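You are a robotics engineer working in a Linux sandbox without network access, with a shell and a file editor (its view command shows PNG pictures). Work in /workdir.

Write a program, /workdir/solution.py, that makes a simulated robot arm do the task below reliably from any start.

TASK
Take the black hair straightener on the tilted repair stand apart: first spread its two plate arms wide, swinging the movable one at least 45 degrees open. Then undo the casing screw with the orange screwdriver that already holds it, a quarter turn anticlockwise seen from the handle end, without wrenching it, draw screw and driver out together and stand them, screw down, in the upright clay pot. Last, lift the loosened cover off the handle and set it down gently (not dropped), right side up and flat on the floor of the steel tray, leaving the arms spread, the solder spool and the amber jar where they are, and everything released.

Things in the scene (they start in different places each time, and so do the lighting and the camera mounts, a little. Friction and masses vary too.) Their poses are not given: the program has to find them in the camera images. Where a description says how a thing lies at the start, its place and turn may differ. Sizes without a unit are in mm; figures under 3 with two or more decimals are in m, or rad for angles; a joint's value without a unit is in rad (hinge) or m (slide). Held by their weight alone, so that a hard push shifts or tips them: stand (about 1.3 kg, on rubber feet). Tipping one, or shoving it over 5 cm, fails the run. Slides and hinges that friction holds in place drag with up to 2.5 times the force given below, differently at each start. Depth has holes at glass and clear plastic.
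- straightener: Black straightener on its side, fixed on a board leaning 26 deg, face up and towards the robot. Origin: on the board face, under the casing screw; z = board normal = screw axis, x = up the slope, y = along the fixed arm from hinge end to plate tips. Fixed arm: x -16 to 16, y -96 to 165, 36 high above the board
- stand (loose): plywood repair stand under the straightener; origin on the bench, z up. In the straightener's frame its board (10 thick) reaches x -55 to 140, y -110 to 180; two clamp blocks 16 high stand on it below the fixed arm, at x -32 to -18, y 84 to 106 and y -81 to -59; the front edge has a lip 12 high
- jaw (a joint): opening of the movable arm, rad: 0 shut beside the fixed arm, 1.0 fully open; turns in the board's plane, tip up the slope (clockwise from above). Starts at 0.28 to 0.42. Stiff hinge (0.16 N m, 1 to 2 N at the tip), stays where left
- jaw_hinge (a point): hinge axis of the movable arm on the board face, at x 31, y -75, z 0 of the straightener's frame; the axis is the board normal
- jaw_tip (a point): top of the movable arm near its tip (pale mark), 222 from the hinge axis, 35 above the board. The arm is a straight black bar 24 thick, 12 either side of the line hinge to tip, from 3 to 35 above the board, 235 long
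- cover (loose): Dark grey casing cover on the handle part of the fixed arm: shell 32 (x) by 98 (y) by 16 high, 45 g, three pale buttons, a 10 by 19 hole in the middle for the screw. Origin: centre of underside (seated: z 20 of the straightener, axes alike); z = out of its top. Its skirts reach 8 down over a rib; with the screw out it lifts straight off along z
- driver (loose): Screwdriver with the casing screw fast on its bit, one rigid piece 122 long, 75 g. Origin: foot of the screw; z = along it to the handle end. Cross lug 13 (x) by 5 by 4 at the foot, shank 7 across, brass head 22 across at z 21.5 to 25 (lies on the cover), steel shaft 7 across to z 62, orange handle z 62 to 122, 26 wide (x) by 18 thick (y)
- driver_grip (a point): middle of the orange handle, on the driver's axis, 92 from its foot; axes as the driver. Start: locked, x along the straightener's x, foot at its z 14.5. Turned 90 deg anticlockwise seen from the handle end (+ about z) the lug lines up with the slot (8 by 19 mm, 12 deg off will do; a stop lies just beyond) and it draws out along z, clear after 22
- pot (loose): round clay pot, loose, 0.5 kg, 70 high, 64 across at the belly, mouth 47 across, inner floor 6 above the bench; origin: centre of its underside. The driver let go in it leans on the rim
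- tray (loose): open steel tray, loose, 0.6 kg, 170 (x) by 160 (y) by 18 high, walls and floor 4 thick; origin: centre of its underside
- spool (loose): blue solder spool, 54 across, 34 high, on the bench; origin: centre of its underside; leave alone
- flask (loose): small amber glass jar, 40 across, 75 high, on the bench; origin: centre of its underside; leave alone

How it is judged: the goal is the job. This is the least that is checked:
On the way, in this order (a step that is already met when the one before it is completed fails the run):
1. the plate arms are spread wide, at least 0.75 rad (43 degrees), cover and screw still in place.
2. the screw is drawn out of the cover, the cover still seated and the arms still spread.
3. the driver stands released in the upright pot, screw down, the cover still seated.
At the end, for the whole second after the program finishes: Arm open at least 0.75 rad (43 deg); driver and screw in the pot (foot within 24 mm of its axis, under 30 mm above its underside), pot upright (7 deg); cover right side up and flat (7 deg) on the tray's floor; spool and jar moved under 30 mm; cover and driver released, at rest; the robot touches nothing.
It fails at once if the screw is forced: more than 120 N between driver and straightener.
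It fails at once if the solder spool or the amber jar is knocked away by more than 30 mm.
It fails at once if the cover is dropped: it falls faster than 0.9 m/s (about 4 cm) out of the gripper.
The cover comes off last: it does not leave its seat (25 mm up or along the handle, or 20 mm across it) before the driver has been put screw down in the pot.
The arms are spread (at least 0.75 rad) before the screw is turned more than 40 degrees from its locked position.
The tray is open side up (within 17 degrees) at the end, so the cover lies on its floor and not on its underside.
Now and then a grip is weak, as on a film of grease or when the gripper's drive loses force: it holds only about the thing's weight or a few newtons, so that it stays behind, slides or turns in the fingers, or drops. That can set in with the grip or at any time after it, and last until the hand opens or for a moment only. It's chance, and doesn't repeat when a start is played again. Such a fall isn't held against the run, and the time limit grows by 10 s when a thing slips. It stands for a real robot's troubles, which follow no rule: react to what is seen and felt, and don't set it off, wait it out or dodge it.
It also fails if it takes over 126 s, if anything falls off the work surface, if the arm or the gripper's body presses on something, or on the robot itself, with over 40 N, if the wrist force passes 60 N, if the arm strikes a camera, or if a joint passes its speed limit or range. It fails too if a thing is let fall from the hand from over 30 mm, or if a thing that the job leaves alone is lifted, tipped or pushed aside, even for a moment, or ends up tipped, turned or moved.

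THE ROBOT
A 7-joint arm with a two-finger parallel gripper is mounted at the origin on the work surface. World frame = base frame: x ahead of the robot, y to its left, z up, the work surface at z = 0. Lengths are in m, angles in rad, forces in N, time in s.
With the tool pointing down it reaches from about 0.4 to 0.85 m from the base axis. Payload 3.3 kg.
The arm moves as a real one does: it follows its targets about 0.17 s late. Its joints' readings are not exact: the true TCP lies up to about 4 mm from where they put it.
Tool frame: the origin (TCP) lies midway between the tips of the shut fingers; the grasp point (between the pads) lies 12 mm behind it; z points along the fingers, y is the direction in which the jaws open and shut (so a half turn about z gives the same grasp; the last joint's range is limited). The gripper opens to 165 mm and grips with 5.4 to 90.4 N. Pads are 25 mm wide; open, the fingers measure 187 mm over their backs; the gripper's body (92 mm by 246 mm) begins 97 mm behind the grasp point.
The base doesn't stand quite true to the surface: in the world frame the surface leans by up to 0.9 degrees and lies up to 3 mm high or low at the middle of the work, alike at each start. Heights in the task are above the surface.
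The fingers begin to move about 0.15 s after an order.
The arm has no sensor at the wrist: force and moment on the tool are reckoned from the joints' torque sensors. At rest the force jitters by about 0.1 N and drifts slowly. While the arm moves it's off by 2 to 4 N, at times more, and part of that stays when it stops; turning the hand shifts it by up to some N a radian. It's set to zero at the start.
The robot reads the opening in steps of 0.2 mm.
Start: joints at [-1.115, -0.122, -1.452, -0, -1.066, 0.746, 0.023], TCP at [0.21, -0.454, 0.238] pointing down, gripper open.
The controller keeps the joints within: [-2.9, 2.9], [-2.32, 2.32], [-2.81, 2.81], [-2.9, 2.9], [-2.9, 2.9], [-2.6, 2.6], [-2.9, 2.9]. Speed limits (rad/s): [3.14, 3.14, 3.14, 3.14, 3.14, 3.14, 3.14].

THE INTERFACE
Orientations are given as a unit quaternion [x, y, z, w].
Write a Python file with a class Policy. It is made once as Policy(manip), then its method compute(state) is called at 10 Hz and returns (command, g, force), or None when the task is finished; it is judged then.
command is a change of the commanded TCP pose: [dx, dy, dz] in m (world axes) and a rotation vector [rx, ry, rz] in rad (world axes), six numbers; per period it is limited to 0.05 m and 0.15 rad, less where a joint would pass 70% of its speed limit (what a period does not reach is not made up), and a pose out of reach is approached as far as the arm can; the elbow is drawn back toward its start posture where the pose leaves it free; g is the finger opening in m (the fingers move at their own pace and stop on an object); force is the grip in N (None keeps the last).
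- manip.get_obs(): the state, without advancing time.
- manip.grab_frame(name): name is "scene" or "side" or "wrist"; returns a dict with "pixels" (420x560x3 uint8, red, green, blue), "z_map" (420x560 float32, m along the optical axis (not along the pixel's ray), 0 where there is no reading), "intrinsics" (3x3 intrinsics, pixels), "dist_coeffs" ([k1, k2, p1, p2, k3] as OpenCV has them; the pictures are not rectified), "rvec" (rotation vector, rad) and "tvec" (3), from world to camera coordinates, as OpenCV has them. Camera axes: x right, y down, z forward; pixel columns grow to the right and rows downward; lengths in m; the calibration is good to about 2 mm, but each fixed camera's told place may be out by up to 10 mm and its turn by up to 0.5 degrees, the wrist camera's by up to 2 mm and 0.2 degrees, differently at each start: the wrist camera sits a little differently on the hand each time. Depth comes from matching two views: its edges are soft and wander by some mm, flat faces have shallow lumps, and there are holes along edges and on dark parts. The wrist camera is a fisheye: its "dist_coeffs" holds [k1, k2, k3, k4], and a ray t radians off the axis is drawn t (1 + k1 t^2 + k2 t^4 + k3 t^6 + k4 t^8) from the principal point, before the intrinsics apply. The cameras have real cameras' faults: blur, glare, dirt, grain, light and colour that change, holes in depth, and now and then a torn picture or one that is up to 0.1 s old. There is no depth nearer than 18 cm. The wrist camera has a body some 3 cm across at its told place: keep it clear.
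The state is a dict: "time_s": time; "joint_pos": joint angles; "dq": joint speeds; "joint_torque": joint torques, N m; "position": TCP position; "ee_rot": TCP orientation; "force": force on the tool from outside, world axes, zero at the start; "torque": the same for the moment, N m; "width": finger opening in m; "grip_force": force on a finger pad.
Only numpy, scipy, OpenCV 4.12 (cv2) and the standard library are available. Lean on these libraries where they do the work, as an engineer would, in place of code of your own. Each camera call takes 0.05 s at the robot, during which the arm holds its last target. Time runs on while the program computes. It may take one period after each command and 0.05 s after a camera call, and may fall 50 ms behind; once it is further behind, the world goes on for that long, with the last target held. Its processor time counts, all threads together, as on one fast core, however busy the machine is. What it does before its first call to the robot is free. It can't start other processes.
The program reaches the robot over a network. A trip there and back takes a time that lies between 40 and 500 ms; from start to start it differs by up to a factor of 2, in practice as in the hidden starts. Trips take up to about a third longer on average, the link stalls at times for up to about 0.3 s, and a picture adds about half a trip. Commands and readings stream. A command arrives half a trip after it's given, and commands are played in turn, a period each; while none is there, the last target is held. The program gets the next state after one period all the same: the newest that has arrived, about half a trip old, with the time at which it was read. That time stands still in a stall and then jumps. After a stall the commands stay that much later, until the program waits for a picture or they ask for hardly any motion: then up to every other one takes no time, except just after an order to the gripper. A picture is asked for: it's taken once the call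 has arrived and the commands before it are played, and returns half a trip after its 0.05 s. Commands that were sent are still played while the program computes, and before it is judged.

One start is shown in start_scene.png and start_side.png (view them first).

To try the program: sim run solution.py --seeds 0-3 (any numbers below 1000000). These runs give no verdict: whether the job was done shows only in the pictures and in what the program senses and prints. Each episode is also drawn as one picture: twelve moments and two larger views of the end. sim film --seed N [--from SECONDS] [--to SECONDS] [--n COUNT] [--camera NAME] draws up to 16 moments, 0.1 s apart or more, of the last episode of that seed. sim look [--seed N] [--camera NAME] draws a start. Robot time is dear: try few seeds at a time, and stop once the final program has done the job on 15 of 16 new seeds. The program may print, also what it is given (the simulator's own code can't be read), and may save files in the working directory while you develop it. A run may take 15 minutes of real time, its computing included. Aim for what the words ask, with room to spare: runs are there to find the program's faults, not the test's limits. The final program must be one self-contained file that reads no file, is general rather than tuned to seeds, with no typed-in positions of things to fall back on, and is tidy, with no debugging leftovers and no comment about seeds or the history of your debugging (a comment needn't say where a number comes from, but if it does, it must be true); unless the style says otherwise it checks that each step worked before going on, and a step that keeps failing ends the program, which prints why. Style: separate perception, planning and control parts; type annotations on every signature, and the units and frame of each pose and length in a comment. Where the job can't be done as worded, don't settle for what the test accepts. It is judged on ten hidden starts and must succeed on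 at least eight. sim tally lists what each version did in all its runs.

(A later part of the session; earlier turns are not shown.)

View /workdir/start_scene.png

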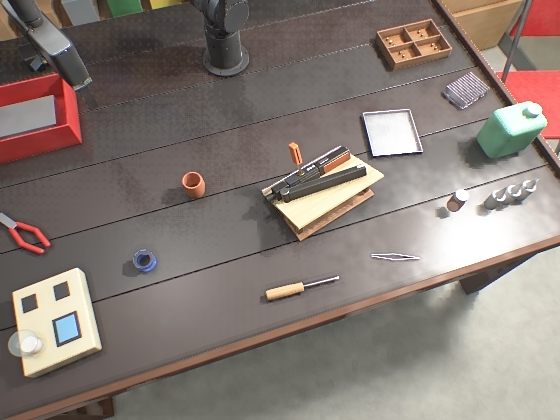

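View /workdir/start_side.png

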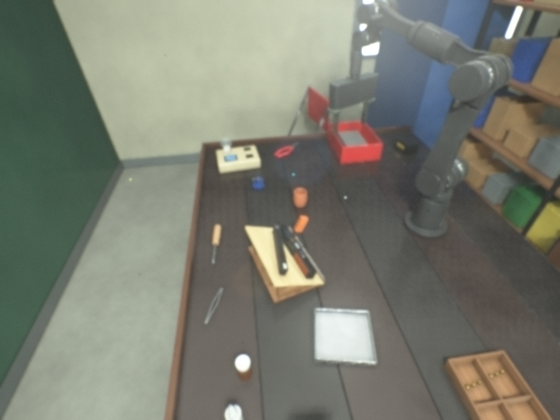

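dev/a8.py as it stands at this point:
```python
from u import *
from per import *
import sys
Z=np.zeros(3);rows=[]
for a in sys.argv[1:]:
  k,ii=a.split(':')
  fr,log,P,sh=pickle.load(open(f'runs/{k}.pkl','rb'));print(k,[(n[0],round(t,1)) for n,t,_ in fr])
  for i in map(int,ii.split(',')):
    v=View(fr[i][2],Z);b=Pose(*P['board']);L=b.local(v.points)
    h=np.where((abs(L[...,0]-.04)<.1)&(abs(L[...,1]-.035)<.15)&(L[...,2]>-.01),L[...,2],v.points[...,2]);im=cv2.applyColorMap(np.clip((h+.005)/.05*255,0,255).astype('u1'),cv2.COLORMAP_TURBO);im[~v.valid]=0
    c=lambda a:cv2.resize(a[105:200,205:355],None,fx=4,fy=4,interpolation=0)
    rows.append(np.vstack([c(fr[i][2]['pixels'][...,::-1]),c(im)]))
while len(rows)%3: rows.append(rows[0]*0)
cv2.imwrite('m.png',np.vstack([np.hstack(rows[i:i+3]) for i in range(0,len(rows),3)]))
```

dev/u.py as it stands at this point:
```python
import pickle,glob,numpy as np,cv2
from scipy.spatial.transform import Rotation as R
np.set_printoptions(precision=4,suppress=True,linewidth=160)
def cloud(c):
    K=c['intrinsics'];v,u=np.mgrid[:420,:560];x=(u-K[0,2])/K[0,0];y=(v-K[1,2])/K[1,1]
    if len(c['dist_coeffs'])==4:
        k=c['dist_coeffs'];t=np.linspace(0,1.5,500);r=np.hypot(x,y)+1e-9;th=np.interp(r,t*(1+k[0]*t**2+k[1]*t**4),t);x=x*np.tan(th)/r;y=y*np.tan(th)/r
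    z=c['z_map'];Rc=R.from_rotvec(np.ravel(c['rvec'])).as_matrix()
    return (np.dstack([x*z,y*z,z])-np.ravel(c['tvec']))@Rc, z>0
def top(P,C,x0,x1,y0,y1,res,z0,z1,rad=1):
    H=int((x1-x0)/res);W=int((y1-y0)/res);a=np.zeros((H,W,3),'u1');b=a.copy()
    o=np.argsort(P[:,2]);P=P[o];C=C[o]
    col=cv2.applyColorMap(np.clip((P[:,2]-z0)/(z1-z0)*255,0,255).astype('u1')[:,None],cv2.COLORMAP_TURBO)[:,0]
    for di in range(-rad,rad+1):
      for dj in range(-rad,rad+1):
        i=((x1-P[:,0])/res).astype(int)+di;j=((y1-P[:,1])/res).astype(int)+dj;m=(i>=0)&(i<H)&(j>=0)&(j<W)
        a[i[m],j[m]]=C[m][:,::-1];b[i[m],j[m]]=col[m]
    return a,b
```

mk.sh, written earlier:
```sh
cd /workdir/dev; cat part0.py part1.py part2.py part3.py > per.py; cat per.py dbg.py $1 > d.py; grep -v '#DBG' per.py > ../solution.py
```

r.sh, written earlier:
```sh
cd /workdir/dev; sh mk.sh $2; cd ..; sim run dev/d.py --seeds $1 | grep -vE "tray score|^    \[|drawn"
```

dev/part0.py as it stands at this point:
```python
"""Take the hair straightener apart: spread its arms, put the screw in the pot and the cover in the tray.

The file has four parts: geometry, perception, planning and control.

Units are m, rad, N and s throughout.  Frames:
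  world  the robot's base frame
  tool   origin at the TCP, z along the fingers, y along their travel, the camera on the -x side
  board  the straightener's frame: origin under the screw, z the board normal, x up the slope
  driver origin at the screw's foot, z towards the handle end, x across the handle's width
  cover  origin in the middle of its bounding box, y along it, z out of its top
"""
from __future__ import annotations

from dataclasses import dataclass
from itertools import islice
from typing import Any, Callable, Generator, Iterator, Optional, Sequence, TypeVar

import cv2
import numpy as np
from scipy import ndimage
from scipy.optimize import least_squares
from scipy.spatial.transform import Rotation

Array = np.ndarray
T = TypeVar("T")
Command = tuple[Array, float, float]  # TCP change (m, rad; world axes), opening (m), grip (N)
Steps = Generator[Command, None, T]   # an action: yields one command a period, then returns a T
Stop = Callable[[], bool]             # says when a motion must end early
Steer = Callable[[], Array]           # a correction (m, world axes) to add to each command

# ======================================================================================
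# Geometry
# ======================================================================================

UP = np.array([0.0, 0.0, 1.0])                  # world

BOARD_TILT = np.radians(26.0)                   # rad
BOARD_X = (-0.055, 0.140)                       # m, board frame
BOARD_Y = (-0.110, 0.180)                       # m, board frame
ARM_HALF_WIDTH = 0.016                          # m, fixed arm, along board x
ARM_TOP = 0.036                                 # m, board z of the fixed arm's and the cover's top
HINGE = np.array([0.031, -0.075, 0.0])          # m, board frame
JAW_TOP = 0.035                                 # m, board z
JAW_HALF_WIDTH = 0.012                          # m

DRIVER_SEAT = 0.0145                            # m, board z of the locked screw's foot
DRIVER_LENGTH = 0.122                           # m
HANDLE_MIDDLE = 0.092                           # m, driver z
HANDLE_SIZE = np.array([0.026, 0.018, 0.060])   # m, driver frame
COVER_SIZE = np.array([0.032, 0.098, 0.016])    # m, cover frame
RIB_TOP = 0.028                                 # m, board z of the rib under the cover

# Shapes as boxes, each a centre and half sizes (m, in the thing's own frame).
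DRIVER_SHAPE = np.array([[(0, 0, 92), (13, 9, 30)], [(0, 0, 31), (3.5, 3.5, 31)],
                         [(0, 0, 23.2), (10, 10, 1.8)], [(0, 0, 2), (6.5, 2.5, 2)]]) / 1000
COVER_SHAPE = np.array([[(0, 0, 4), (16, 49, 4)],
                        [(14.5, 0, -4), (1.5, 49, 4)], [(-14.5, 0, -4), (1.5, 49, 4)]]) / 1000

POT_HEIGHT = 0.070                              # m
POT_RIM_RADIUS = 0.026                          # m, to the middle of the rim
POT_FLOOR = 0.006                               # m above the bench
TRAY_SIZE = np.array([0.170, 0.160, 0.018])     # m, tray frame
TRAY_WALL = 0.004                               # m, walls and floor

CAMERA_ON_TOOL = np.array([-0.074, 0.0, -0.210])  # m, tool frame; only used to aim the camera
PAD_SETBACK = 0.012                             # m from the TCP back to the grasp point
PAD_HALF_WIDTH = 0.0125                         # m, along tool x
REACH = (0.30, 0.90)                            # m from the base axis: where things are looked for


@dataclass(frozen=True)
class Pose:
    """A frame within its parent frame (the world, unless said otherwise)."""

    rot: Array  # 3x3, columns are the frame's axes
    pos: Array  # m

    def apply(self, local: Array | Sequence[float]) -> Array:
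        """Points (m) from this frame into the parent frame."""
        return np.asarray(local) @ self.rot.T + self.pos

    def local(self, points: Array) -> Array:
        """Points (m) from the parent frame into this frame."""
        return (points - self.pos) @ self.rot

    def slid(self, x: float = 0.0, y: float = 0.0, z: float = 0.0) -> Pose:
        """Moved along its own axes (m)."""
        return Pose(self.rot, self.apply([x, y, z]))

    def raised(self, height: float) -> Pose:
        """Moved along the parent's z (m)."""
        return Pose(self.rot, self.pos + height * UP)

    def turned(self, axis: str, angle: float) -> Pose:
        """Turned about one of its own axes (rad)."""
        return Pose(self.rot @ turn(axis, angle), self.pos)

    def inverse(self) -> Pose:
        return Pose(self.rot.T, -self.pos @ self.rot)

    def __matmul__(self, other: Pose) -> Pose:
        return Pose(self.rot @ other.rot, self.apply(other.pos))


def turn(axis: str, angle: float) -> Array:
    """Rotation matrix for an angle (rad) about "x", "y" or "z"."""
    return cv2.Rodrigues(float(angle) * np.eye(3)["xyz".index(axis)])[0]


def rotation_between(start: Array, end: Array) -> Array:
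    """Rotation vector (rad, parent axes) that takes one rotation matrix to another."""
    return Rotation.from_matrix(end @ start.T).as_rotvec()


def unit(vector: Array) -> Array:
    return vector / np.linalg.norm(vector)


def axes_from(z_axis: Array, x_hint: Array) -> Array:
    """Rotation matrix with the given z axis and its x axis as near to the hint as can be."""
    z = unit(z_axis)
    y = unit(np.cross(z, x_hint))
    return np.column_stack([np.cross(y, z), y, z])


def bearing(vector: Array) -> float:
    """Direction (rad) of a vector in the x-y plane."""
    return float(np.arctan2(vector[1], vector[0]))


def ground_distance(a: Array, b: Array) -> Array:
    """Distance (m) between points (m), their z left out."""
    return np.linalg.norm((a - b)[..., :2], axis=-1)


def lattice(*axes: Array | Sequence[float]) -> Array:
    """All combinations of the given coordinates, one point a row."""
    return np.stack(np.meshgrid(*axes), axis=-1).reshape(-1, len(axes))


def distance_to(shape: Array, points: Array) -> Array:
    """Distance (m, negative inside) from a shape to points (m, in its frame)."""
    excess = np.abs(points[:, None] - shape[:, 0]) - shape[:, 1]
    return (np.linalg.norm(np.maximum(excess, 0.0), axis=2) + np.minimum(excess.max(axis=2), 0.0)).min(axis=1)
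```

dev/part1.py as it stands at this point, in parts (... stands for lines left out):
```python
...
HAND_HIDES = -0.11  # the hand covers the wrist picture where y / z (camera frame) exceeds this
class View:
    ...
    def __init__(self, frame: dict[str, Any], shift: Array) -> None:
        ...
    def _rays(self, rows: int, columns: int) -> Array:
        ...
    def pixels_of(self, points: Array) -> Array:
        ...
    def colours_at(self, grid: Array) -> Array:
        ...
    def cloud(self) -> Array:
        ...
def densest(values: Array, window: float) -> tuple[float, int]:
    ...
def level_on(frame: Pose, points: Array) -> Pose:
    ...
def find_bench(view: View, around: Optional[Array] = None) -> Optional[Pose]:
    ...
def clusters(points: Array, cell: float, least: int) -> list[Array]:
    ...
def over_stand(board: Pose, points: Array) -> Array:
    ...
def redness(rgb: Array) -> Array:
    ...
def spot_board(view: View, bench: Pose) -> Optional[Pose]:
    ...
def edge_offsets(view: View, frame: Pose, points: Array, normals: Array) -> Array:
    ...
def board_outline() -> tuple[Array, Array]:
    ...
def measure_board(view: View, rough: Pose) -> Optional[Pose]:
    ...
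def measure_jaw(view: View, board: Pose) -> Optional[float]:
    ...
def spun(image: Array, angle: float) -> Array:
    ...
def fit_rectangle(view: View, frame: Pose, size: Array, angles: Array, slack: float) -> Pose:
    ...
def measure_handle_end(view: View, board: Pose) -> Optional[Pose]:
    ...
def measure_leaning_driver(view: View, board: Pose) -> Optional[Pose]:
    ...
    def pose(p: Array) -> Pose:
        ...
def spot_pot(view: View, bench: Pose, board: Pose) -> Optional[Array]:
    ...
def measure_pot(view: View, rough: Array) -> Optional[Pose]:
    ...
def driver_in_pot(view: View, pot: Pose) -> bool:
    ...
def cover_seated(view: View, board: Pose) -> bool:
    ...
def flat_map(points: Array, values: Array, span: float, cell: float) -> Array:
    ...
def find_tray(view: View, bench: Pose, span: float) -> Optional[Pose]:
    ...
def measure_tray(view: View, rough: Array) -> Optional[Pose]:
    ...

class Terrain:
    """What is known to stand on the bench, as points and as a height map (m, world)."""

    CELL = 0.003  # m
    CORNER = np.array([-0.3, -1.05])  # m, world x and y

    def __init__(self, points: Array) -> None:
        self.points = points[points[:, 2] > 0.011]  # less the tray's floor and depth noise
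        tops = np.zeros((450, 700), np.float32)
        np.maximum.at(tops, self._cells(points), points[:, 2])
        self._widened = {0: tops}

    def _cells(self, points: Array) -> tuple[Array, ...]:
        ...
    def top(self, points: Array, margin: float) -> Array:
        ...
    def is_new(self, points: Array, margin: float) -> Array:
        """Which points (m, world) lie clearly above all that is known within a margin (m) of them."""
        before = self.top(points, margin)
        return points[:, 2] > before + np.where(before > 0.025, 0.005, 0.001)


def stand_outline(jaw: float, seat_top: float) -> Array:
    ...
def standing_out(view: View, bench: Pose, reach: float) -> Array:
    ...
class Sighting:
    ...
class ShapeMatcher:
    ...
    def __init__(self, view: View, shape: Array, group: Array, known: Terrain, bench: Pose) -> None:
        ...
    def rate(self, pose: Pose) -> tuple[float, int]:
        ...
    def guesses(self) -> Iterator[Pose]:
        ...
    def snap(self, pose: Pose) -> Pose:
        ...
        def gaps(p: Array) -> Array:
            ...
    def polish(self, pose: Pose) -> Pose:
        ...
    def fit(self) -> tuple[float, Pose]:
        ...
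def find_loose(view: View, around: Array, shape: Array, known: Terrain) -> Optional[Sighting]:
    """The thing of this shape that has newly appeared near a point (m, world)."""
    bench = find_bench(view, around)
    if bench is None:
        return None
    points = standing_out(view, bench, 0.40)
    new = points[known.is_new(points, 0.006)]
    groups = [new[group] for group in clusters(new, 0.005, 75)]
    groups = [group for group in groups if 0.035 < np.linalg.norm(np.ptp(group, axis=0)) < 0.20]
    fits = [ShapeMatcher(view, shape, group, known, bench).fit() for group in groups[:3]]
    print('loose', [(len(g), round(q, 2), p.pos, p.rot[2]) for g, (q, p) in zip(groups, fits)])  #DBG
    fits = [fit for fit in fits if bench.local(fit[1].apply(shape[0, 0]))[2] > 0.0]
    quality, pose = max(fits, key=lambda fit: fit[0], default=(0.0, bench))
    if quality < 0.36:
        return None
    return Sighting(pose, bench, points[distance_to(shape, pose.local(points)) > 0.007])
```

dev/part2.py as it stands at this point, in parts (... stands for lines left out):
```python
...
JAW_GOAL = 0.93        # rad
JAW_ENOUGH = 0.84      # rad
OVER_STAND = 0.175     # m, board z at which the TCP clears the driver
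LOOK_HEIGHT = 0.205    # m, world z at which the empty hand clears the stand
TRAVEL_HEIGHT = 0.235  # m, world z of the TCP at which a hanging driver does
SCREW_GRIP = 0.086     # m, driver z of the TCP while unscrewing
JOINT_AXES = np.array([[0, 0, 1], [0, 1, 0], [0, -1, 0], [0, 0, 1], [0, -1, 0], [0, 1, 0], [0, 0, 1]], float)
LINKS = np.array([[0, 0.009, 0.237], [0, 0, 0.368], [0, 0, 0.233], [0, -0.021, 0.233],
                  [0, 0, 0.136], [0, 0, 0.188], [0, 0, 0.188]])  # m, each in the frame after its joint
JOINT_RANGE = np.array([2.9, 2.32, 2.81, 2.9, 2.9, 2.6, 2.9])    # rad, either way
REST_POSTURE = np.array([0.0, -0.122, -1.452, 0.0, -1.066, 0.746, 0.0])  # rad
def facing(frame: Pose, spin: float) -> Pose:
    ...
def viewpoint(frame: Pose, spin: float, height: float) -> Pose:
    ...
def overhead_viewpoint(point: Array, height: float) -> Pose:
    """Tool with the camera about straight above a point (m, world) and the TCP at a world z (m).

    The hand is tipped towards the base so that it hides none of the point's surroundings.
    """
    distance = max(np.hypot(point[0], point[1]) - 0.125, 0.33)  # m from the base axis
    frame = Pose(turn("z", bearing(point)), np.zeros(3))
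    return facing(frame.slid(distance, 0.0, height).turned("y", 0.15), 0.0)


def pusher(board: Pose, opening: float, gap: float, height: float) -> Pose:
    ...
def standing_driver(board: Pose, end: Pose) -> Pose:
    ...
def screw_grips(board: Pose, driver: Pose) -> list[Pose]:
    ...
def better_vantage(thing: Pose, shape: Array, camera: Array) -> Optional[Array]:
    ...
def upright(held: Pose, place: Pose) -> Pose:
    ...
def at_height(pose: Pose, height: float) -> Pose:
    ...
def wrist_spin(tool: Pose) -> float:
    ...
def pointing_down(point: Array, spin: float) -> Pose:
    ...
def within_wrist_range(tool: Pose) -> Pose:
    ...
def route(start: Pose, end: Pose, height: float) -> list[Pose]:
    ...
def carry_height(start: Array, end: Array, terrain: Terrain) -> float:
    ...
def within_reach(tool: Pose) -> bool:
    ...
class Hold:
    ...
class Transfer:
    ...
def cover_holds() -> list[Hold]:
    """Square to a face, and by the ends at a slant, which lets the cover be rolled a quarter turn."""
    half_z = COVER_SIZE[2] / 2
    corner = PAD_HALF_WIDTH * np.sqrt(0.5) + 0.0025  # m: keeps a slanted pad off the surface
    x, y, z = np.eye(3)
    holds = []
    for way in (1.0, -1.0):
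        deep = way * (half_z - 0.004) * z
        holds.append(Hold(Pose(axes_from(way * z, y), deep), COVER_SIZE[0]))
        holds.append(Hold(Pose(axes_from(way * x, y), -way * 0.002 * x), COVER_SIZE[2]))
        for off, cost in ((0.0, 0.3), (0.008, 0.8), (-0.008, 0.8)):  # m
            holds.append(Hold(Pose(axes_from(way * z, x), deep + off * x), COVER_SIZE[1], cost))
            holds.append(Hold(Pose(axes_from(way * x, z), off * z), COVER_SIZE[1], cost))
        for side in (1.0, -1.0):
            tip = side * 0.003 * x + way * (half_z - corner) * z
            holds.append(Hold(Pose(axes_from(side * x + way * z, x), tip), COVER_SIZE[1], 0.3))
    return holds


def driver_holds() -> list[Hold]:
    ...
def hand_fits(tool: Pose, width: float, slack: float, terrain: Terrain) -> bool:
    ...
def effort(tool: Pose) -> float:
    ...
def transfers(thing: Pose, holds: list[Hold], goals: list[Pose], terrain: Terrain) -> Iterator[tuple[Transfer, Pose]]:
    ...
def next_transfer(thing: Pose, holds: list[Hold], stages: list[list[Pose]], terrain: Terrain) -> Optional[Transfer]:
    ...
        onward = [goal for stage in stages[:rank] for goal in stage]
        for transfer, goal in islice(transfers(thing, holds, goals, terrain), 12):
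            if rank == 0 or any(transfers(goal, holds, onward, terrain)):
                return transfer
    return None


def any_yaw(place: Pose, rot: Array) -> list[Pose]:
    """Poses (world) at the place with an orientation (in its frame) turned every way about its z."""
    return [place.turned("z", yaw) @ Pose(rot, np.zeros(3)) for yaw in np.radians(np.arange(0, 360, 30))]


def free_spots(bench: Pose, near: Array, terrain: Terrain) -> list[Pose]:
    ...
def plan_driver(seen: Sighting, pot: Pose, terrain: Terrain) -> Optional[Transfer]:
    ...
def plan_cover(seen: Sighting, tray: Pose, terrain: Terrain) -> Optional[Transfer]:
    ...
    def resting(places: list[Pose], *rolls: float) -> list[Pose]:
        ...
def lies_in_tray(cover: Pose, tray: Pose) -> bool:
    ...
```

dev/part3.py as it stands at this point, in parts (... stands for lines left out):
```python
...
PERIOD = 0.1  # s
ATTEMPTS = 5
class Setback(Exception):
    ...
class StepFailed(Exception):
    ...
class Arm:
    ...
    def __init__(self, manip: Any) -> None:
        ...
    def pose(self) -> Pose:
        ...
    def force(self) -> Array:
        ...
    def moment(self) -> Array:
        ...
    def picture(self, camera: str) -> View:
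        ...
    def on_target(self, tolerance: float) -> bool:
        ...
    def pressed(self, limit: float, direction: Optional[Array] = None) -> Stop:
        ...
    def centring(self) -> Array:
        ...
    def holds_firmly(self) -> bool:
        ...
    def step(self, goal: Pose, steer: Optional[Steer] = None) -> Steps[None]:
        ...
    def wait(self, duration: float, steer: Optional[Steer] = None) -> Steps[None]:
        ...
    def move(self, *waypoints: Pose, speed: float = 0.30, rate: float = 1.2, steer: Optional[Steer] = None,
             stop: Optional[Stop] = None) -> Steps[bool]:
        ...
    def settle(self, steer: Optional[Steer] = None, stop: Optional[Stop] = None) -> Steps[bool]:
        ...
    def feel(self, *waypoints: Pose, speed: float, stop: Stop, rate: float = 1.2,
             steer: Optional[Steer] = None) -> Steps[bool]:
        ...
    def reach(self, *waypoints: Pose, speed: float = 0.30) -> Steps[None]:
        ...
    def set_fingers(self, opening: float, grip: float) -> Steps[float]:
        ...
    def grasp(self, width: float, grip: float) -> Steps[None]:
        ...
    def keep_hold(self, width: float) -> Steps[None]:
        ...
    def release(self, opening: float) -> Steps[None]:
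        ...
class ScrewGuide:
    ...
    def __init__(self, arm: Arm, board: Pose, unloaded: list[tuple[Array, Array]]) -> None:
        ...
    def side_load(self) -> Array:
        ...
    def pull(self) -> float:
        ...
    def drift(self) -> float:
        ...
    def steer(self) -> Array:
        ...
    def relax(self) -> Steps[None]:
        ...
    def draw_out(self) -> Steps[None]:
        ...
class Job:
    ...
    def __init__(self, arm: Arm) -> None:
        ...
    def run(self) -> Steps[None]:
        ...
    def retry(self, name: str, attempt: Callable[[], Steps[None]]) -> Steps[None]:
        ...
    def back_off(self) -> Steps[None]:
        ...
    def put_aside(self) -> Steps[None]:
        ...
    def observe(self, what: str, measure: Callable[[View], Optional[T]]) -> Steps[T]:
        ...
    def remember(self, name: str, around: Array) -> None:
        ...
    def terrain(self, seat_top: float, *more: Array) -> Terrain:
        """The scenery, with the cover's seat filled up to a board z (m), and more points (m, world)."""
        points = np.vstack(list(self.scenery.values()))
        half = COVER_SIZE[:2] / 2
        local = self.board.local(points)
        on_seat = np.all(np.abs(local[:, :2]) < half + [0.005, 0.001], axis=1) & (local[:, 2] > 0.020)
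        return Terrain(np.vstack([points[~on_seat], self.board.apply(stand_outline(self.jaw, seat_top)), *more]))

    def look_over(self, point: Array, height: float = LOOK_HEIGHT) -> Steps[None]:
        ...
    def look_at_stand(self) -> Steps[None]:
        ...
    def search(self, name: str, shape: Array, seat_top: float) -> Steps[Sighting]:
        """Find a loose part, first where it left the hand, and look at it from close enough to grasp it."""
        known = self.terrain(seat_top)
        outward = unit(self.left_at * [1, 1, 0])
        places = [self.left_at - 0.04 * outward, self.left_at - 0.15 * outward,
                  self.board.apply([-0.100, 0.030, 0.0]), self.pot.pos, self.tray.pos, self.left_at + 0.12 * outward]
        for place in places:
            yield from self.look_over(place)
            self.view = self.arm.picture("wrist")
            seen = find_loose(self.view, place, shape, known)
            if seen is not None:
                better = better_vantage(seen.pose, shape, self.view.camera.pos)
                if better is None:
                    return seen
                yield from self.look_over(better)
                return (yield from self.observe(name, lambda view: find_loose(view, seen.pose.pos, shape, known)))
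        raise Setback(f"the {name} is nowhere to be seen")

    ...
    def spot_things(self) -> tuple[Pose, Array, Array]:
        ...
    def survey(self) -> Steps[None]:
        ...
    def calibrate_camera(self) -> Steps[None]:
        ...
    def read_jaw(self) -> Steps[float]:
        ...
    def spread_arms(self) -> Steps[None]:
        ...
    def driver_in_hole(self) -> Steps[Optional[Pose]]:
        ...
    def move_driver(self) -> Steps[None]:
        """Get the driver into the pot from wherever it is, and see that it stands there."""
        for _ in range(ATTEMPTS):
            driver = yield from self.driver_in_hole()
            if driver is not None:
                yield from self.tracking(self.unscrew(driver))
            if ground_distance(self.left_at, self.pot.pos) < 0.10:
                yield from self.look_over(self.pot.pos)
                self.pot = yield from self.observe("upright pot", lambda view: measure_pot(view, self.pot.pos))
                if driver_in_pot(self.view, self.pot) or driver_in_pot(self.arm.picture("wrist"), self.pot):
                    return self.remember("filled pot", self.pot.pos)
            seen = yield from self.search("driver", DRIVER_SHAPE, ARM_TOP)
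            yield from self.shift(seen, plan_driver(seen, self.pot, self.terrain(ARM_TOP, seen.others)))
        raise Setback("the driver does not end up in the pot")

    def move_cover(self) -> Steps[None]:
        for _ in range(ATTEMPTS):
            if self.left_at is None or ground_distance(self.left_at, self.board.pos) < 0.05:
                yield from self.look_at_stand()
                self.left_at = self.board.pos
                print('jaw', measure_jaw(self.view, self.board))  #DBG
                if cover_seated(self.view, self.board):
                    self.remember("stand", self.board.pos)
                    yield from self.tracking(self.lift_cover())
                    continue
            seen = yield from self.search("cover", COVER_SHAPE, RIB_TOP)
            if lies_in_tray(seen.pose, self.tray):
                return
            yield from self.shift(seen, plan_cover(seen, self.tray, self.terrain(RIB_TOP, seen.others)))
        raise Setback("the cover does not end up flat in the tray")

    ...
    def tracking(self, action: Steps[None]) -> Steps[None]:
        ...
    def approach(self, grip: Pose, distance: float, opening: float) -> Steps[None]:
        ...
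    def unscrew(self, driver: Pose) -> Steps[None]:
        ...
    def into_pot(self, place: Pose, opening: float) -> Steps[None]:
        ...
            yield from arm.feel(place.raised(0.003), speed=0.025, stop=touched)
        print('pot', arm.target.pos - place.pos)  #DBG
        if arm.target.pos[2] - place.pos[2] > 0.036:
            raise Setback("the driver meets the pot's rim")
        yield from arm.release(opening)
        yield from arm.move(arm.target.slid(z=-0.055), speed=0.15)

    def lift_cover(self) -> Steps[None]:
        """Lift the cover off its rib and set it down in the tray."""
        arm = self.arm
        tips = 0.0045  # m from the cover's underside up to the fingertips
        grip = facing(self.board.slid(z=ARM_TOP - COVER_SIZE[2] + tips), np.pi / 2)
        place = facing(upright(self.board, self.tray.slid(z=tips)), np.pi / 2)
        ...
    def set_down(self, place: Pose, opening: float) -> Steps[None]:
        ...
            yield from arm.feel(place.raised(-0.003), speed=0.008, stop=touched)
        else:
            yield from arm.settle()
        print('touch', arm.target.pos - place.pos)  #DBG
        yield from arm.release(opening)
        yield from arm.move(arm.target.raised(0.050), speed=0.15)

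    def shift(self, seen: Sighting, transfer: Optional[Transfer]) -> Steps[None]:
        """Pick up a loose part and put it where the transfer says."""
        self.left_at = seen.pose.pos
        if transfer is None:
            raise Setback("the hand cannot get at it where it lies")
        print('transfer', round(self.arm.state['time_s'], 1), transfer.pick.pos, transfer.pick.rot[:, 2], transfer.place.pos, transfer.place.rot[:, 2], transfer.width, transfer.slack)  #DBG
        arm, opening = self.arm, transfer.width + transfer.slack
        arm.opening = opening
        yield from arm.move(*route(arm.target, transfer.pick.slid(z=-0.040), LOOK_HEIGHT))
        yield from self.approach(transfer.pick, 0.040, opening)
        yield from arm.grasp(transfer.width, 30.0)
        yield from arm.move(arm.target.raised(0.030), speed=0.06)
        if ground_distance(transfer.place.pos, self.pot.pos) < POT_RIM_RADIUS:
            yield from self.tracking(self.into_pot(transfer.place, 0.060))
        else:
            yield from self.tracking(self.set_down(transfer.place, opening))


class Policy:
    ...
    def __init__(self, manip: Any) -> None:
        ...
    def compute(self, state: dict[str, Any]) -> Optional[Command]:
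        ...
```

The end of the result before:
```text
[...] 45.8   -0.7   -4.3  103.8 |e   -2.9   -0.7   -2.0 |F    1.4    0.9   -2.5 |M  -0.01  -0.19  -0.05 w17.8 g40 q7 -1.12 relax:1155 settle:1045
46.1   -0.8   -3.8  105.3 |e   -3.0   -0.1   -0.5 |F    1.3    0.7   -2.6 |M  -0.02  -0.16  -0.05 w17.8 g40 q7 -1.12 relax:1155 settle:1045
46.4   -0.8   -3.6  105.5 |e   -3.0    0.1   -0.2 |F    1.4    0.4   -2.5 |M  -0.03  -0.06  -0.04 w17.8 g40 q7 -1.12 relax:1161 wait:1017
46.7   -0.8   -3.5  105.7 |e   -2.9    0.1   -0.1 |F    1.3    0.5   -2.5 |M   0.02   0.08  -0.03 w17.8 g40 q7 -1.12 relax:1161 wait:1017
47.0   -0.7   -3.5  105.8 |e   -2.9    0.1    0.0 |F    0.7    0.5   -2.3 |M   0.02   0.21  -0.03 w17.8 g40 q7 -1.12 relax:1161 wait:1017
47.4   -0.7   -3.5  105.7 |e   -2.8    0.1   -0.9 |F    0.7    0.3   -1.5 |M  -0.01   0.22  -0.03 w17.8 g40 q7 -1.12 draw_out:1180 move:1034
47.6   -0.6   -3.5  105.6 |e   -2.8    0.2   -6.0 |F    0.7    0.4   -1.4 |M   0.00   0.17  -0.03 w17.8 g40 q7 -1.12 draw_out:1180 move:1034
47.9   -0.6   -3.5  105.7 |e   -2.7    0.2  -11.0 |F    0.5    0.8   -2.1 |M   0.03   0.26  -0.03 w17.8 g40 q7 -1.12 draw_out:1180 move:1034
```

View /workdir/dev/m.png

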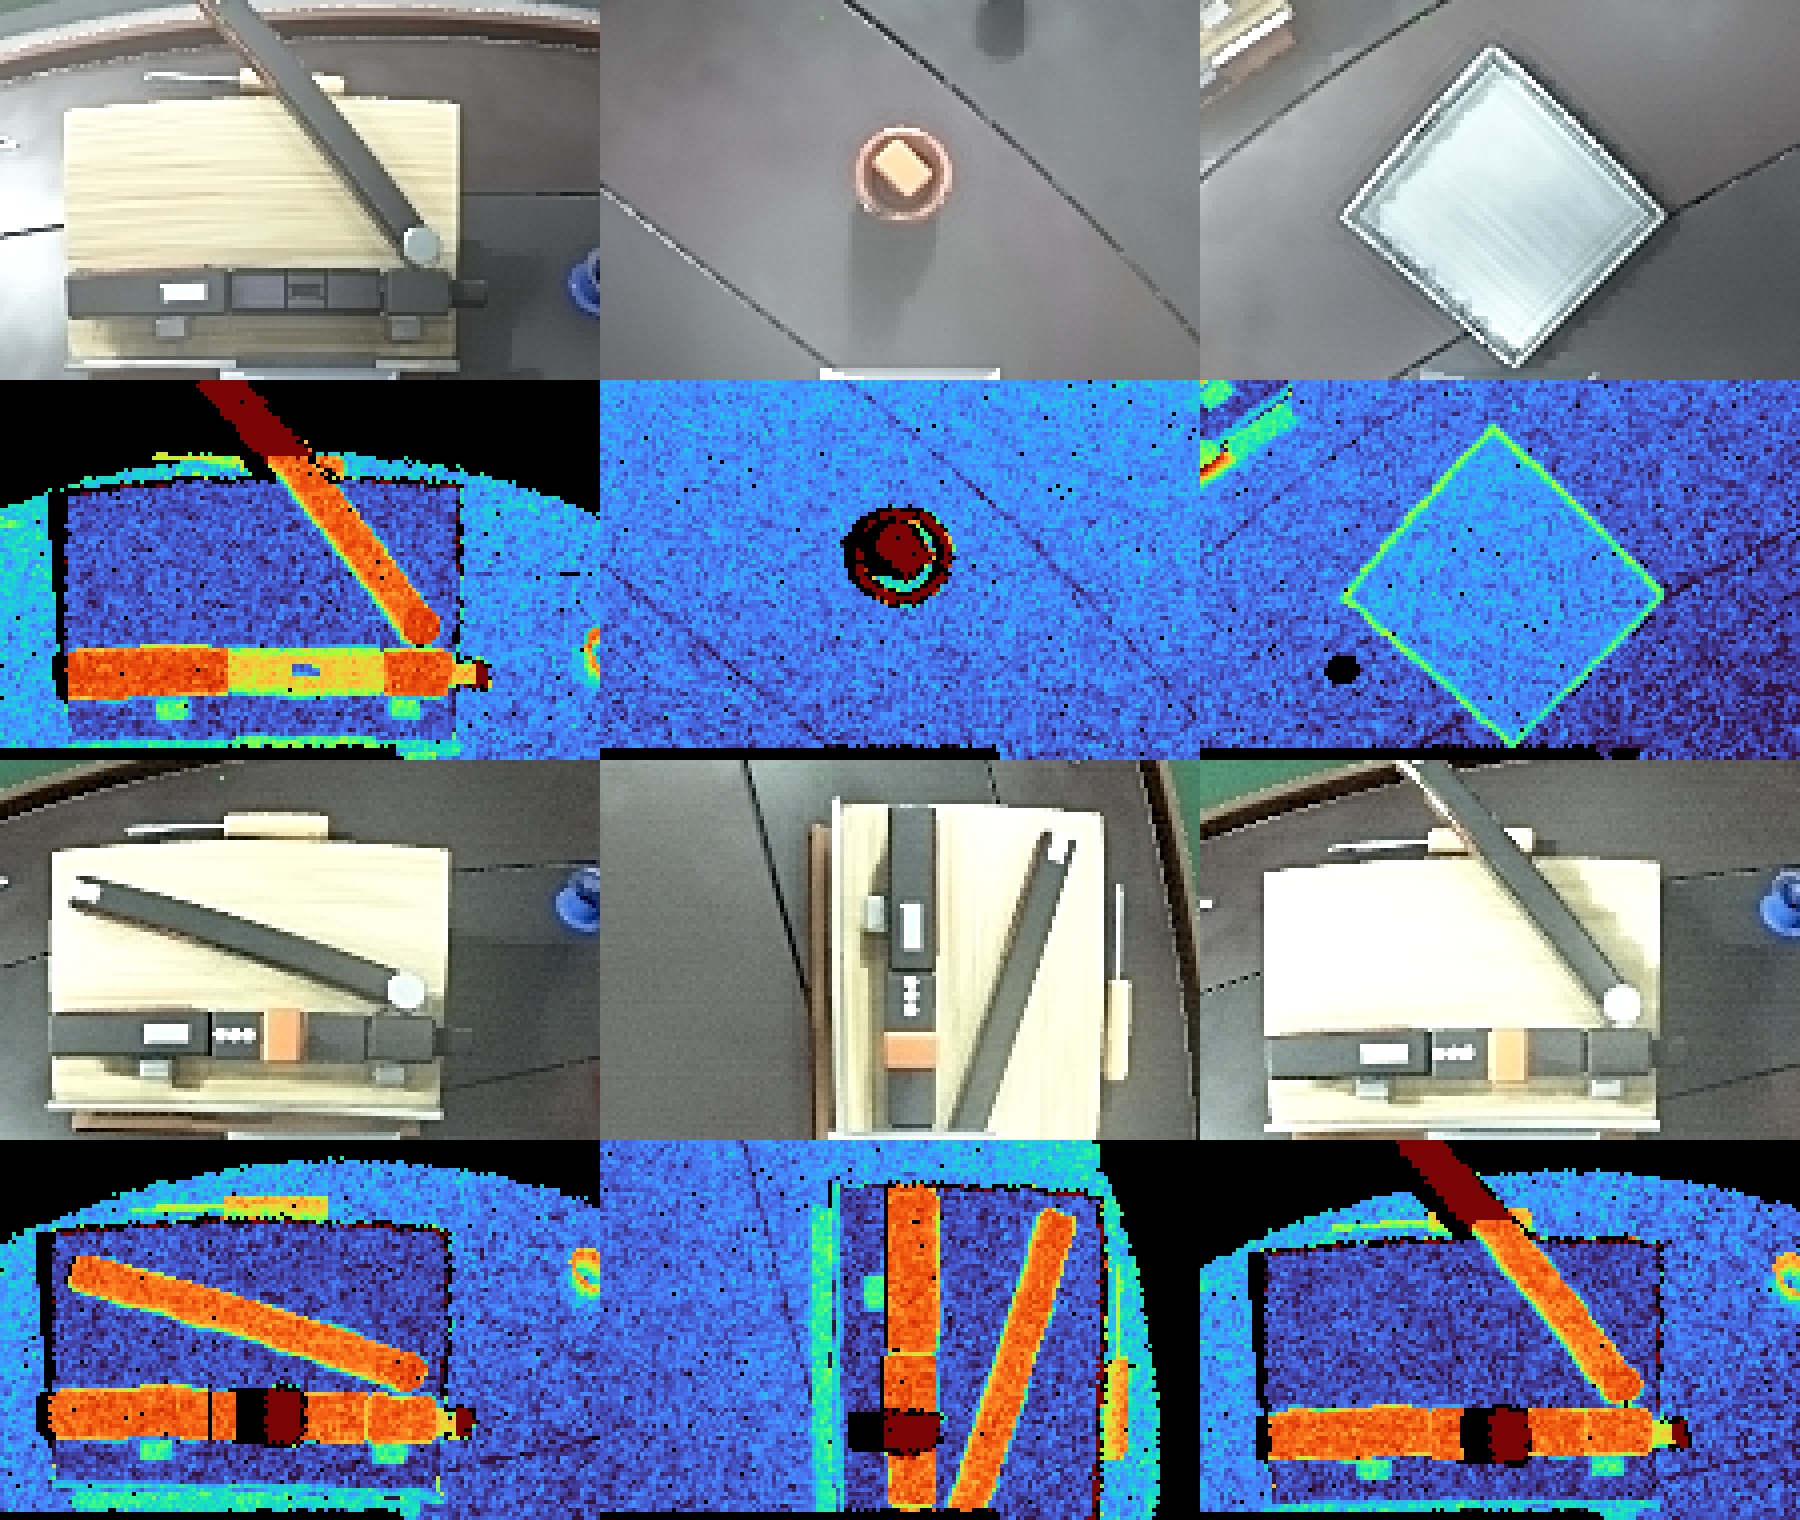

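```bash
cd /workdir/dev; python3 a8.py 32785:9,12,13
```

View /workdir/dev/m.png

```text
32785 [('s', 0.5), ('w', 3.7), ('w', 6.7), ('w', 10.0), ('w', 13.0), ('w', 23.8), ('w', 49.0), ('w', 52.1), ('w', 63.4), ('w', 65.7), ('w', 68.4), ('w', 70.3), ('w', 72.3), ('w', 74.4), ('w', 76.8), ('w', 79.7), ('w', 91.1), ('w', 94.7)]
```

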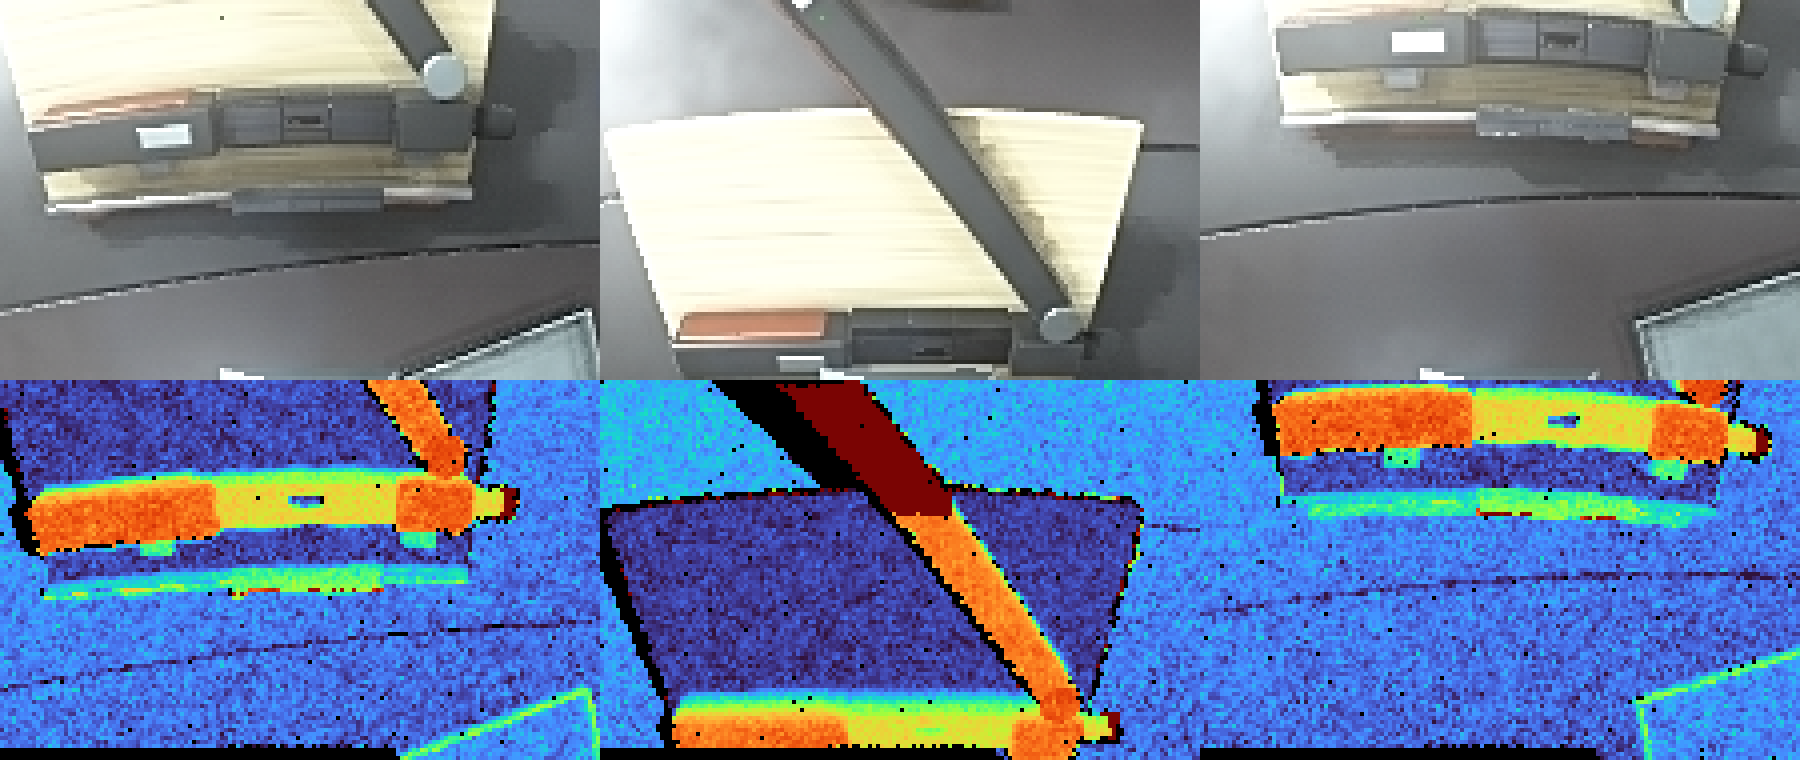

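```bash
cd /workdir/dev; cat > ed.py <<'E'
def rep(s,a,b,new): 
    i=s.index(a);j=s.index(b,i) if b else len(s);return s[:i]+new+s[j:]
def sub(s,a,b):
    assert a in s,a
    return s.replace(a,b)
E
python3 - <<'E'
from ed import *
s=open('part0.py').read()
s=sub(s,'''(1.5, 49, 4)]]) / 1000
''','''(1.5, 49, 4)]]) / 1000
# The empty spaces on either side of the stand's lip (board frame), where a fallen part may lodge.
BESIDE_LIP = np.array([[(-72, 35, 16), (11, 145, 12)], [(-35, 12, 20), (12, 66, 14)]]) / 1000
''')
open('part0.py','w').write(s)
s=open('part1.py').read()
s=sub(s,"    def __init__(self, points: Array) -> None:\n","    def __init__(self, points: Array, board: Pose) -> None:\n        self.board = board                          # world\n")
s=sub(s,'''lie clearly above all that is known within a margin (m) of them."""''','''lie beside the lip, or clearly above all that is known within a margin (m)."""''')
s=sub(s,"        return points[:, 2] > before + np.where(before > 0.025, 0.005, 0.001)","""        return ((points[:, 2] > before + np.where(before > 0.025, 0.005, 0.001))
                | (distance_to(BESIDE_LIP, self.board.local(points)) < 0.0))""")
s=sub(s,"new = points[known.is_new(points, 0.006)]","new = points[known.is_new(points, 0.006) & (np.hypot(points[:, 0], points[:, 1]) < REACH[1] - 0.11)]")
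open('part1.py','w').write(s)
s=open('part2.py').read()
s=sub(s,"max(np.hypot(point[0], point[1]) - 0.125, 0.33)","np.clip(np.hypot(point[0], point[1]) - 0.125, 0.33, 0.65)")
s=sub(s,"(0.008, 0.8), (-0.008, 0.8))","(0.008, 0.8), (-0.008, 0.8), (0.015, 1.5), (-0.015, 1.5))")
s=sub(s,"def any_yaw",'''def sidestep(thing: Pose, shape: Array, terrain: Terrain) -> Array:
    """The level shift (m, world axes), if any is needed, after which a thing can be lifted without snagging."""
    near = terrain.points[ground_distance(terrain.points, thing.pos) < DRIVER_LENGTH]

    def snags(shift: Array) -> float:
        swept = np.vstack([near - shift - height * UP for height in (0.010, 0.020, 0.030)])
        return np.count_nonzero(distance_to(shape, thing.local(swept)) < 0.001) + 10 * shift.any()

    return min([np.zeros(3)] + [0.012 * turn("z", way)[:, 0] for way in np.arange(8) * np.pi / 4], key=snags)


def any_yaw''')
open('part2.py','w').write(s)
s=open('part3.py').read()
s=sub(s,"        return Terrain(np.vstack([points[~on_seat], self.board.apply(stand_outline(self.jaw, seat_top)), *more]))","""        outline = self.board.apply(stand_outline(self.jaw, seat_top))
        return Terrain(np.vstack([points[~on_seat], outline, *more]), self.board)""")
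s=sub(s,"            yield from self.shift(seen, plan_driver(seen, self.pot, self.terrain(ARM_TOP, seen.others)))","""            terrain = self.terrain(ARM_TOP, seen.others)
            yield from self.carry(plan_driver(seen, self.pot, terrain), sidestep(seen.pose, DRIVER_SHAPE, terrain))""")
s=sub(s,"            yield from self.shift(seen, plan_cover(seen, self.tray, self.terrain(RIB_TOP, seen.others)))","""            terrain = self.terrain(RIB_TOP, seen.others)
            yield from self.carry(plan_cover(seen, self.tray, terrain), sidestep(seen.pose, COVER_SHAPE, terrain))""")
s=rep(s,"    def shift(self","        if transfer is None",'''    def carry(self, transfer: Optional[Transfer], aside: Array) -> Steps[None]:
        """Pick up a loose part, shift it aside (m, world axes), lift it and put it where the transfer says."""
''')
s=sub(s,"        yield from arm.move(arm.target.raised(0.030), speed=0.06)\n",'''        free = Pose(arm.target.rot, arm.target.pos + aside)
        if not (yield from arm.move(free.raised(0.003), free.raised(0.030), speed=0.05, stop=arm.pressed(12.0))):
            yield from arm.feel(transfer.pick, speed=0.02, stop=arm.pressed(20.0))
            yield from arm.release(opening)
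            raise Setback("it is caught on something")
''')
s=sub(s,"            if seen is not None:\n","            if seen is not None:\n                self.left_at = seen.pose.pos\n")
s=rep(s,"    def relax","class Job",'''    def relax(self, stop: Optional[Stop] = None) -> Steps[None]:
        """Come to rest and go on steering until the screw stands free, or stop() comes true."""
        yield from self.arm.settle(self.steer)
        calm = 0
        for _ in range(30):
            free = np.abs(self.side_load()).max() < 1.1 and abs(self.drift()) < 0.0012
            calm = calm + 1 if free or (stop is not None and stop()) else 0
            if calm >= 4:
                return
            yield from self.arm.wait(PERIOD, self.steer)

    def caught(self) -> bool:
        return self.pull() > 6.5

    def draw_out(self) -> Steps[None]:
        """Draw the lug through the slot, a little way first; if it catches, try further along the slot."""
        arm, seat = self.arm, self.arm.target
        shifts = [0.0, 0.003, -0.003]  # m, along the slot
        for _ in range(ATTEMPTS):
            start = seat.slid(x=shifts[0])
            yield from arm.move(start, speed=0.01)
            yield from arm.keep_hold(HANDLE_SIZE[1])
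            yield from self.relax()
            yield from arm.move(start.slid(z=-0.006), speed=0.015, steer=self.steer)
            yield from self.relax(self.caught)
            print('pull', self.pull(), self.side_load(), start.local(arm.pose.pos))  #DBG
            firm = arm.holds_firmly()
            if firm and not self.caught():
                if (yield from arm.move(start.slid(z=-0.034), speed=0.017, steer=self.steer,
                                        stop=lambda: self.pull() > 9.0)):
                    return
            yield from arm.feel(start, speed=0.02, stop=lambda: self.pull() < -10.0)
            shifts = shifts[1:] if firm else shifts
            if not shifts:
                break
        raise Setback("the screw does not come out")


''')
open('part3.py','w').write(s)
E
sh mk.sh; cat > b3.py <<'E'
from u import *
from per import *
import time,types
Z=np.zeros(3)
fr,log,P,sh=pickle.load(open(f'old/32785.pkl','rb'))
j=Job(types.SimpleNamespace(pose=None));j.board,j.pot,j.tray=[Pose(*P[n]) for n in('board','pot','tray')];j.jaw=.9
for n,m in (('a',1),('b',2),('stand',7)):
    j.view=View(fr[m][2],Z);j.remember(n,j.board.pos if m==7 else j.view.camera.pos)
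for i in (9,13):
    v=View(fr[i][2],Z);s=find_loose(v,v.camera.pos,COVER_SHAPE,j.terrain(RIB_TOP))
    if s:
        t=time.time();T=j.terrain(RIB_TOP,s.others);tr=plan_cover(s,j.tray,T);print(j.board.local(s.pose.pos),tr,sidestep(s.pose,COVER_SHAPE,T),time.time()-t)
E
python3 b3.py; python3 b1.py | cut -c1-150
cat > injf.py <<'E'
def inject(s,st,c,k):
    a=s.arm;D=s.__dict__.setdefault('D',{})
    if a.held_width and any('lift_cover' in x for x in k):
        rs=np.random.RandomState(int(abs(s.M.fr[0][2]['tvec'][0])*1e7)+1)
        if 'c' not in D and abs(s.job.board.local(a.target.pos)[1])>rs.uniform(.0,.2): D['c']=len(s.log);print('INJECT',st['time_s'])
        if 'c' in D and len(s.log)<D['c']+4: return c[0],.035,c[2]
    return c
E
sh r.sh 3-5 injf.py | grep -vE "board moved|jaw|shift"
```

```text
loose []
loose []
94996 -3 c
loose [(386, 0.65, array([0.4335, 0.0368, 0.0075]), array([-0.0795, -0.0157, -0.9967]))]
    0.28 0.73 (array([0.4332, 0.037 , 0.0035]), array([-0.0563,  0.0583, -0.9967]), array([0.4699, 0.1199, 0.0057]), array([ 0.012 ,  0.01  , -0.9999]
76241 -3 c
loose [(390, 0.75, array([0.5486, 0.1196, 0.0083]), array([ 0.0059, -0.0022, -1.    ]))]
    0.22 0.36 (array([0.5486, 0.1196, 0.0043]), array([ 0.0061,  0.0014, -1.    ]), array([0.5722, 0.2252, 0.0061]), array([ 0.0098,  0.0111, -0.9999]
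56056 6 d
loose [(355, 0.71, array([0.4215, 0.2592, 0.0089]), array([-0.0512, -0.9987, -0.0065]))]
    0.28 0.16 (array([0.4692, 0.3401, 0.009 ]), array([-0.3092, -0.4392, -0.8435]), array([0.4358, 0.4353, 0.1005]), array([ 0.0062,  0.8525, -0.5226]
56056 7 d
loose [(329, 0.64, array([0.4219, 0.2593, 0.0094]), array([ 0.1006,  0.9949, -0.0054]))]
    0.26 0.15 (array([0.4697, 0.3402, 0.0095]), array([-0.3447, -0.4172, -0.8409]), array([0.4358, 0.4353, 0.1005]), array([ 0.0062,  0.8525, -0.5226]
56056 -3 c
loose [(339, 0.75, array([ 0.5935, -0.1989,  0.0157]), array([-0.9998,  0.0049,  0.0213]))]
    0.24 0.13 (array([ 0.5909, -0.2012,  0.0128]), array([ 0.5209,  0.4553, -0.722 ]), array([ 0.5483, -0.3576,  0.0149]), array([-0.3434, -0.6107, -0
56056 -2 c
loose [(337, 0.73, array([ 0.5938, -0.1995,  0.0164]), array([-0.9994,  0.0049,  0.0336]))]
    0.24 0.14 (array([ 0.5912, -0.2018,  0.0135]), array([ 0.5218,  0.4406, -0.7305]), array([ 0.5483, -0.3576,  0.0149]), array([-0.3434, -0.6107, -0
21935 6 d
loose [(368, 0.75, array([0.5208, 0.2772, 0.0121]), array([0.0382, 0.9992, 0.0144])), (175, 0.29, array([ 0.5179, -0.0079,  0.0746]), array([0.8882, 0
    0.82 0.2 (array([0.5705, 0.3569, 0.0141]), array([-0.3015, -0.4221, -0.855 ]), array([0.521 , 0.4077, 0.1049]), array([ 0.4296,  0.7389, -0.5191])
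21935 9 c
loose [(311, 0.34, array([ 0.4217,  0.4105, -0.0017]), array([-0.0221,  0.0006,  0.9998])), (172, 0.74, array([0.5237, 0.0638, 0.0778]), array([ 0.932
    0.44 0.18 None 5
seed 3: ran (102.29 s, 0.86 s of it while the program computed)
  peaks (forces smoothed over 0.04 s; joint_speed as a share of its limit): {'wrist_N': 7.99, 'joint_speed': 0.69}
  printed:
    driver [-0.0003 -0.0005  0.0144] [ 0.     -0.     -0.0873]
    KEY 94996
    pull 0.8356921428576966 [ 0.2111 -0.0106] [ 0.0002 -0.0002 -0.0057]
    pot [0.    0.    0.003]
    in pot 0.1295428159341421 0.00038273278628562287 [0.0015 0.0003]
    INJECT 58.525
    Setback at 59.4 s, moving the cover to the tray: it slipped out of the fingers
    loose [(336, 0.66, array([0.4179, 0.0384, 0.008 ]), array([ 0.0369,  0.017 , -0.9992]))]
    transfer 62.1 [0.4196 0.0407 0.0115] [ 0.4482  0.5797 -0.6805] [0.4182 0.0551 0.0137] [-0.3449 -0.6055 -0.7172] 0.098 0.02
    touch [ 0.     0.    -0.003]
    loose [(244, 0.6, array([0.4169, 0.0505, 0.0155]), array([-0.9923, -0.0215, -0.1216]))]
    loose [(230, 0.5, array([0.4193, 0.0534, 0.0163]), array([ 0.992 ,  0.0019, -0.1261]))]
    transfer 81.6 [0.4178 0.0509 0.0129] [ 0.4084  0.677  -0.6123] [0.4401 0.3769 0.0181] [ 0.0808 -0.697  -0.7125] 0.098 0.02
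    touch [ 0.     0.    -0.003]
    loose [(456, 0.67, array([0.4412, 0.3782, 0.014 ]), array([-0.0651, -0.0045,  0.9979]))]
    Done: the arms are spread, the screw is in the pot and the cover in the tray.
seed 4: ran (88.36 s, 0.49 s of it while the program computed)
  peaks (forces smoothed over 0.04 s; joint_speed as a share of its limit): {'wrist_N': 7.59, 'joint_speed': 0.45}
  printed:
    driver [-0.0007  0.0009  0.0136] [0. 0. 0.]
    KEY 76241
    pull 3.293199264375902 [ 0.8223 -0.2967] [-0.0002 -0.0009 -0.0063]
    pot [0.    0.    0.003]
    in pot 0.12966214321149802 0.00037423161729021383 [0.0014 0.0003]
    INJECT 64.4167
    Setback at 65.5 s, moving the cover to the tray: it slipped out of the fingers
    loose [(319, 0.56, array([0.5748, 0.1265, 0.0147]), array([0.3708, 0.0146, 0.9286]))]
    loose [(318, 0.6, array([0.575 , 0.1258, 0.0141]), array([-0.3532, -0.0179,  0.9354]))]
    transfer 71.0 [0.5763 0.1253 0.0104] [ 0.3293 -0.129  -0.9354] [0.4299 0.3799 0.0098] [ 0.0095  0.0084 -0.9999] 0.098 0.02
    touch [ 0.     0.    -0.003]
    loose [(464, 0.72, array([0.4291, 0.3797, 0.0131]), array([ 0.0185, -0.0067,  0.9998]))]
    Done: the arms are spread, the screw is in the pot and the cover in the tray.
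seed 5: ran (91.27 s, 0.5 s of it while the program computed)
  peaks (forces smoothed over 0.04 s; joint_speed as a share of its limit): {'wrist_N': 13.47, 'joint_speed': 0.47}
  printed:
    driver [-0.0003  0.0013  0.0142] [0. 0. 0.]
    KEY 56056
    pull -0.06339716810735048 [ 0.0565 -0.0325] [ 0.0006  0.0007 -0.0058]
    pot [0.    0.    0.003]
    in pot 0.13016341455904595 0.00038481412360417814 [0.0014 0.0012]
    INJECT 65.2667
    Setback at 66.4 s, moving the cover to the tray: it slipped out of the fingers
    loose [(360, 0.73, array([ 0.5031, -0.0966,  0.0071]), array([-0.0144, -0.0127,  0.9998])), (140, 0.32, array([0.5996, 0.0855, 0.1282]), array([-0.8911,  0.3696,  0.2632]))]
    transfer 69.3 [ 0.5031 -0.0966  0.0031] [ 0.0171  0.0087 -0.9998] [ 0.5499 -0.35    0.0075] [ 0.0148  0.0019 -0.9999] 0.032 0.02
    touch [-0.0016 -0.0021 -0.0005]
    loose [(445, 0.71, array([ 0.5499, -0.3533,  0.0108]), array([ 0.0166, -0.0143,  0.9998]))]
    Done: the arms are spread, the screw is in the pot and the cover in the tray.
3 run
```

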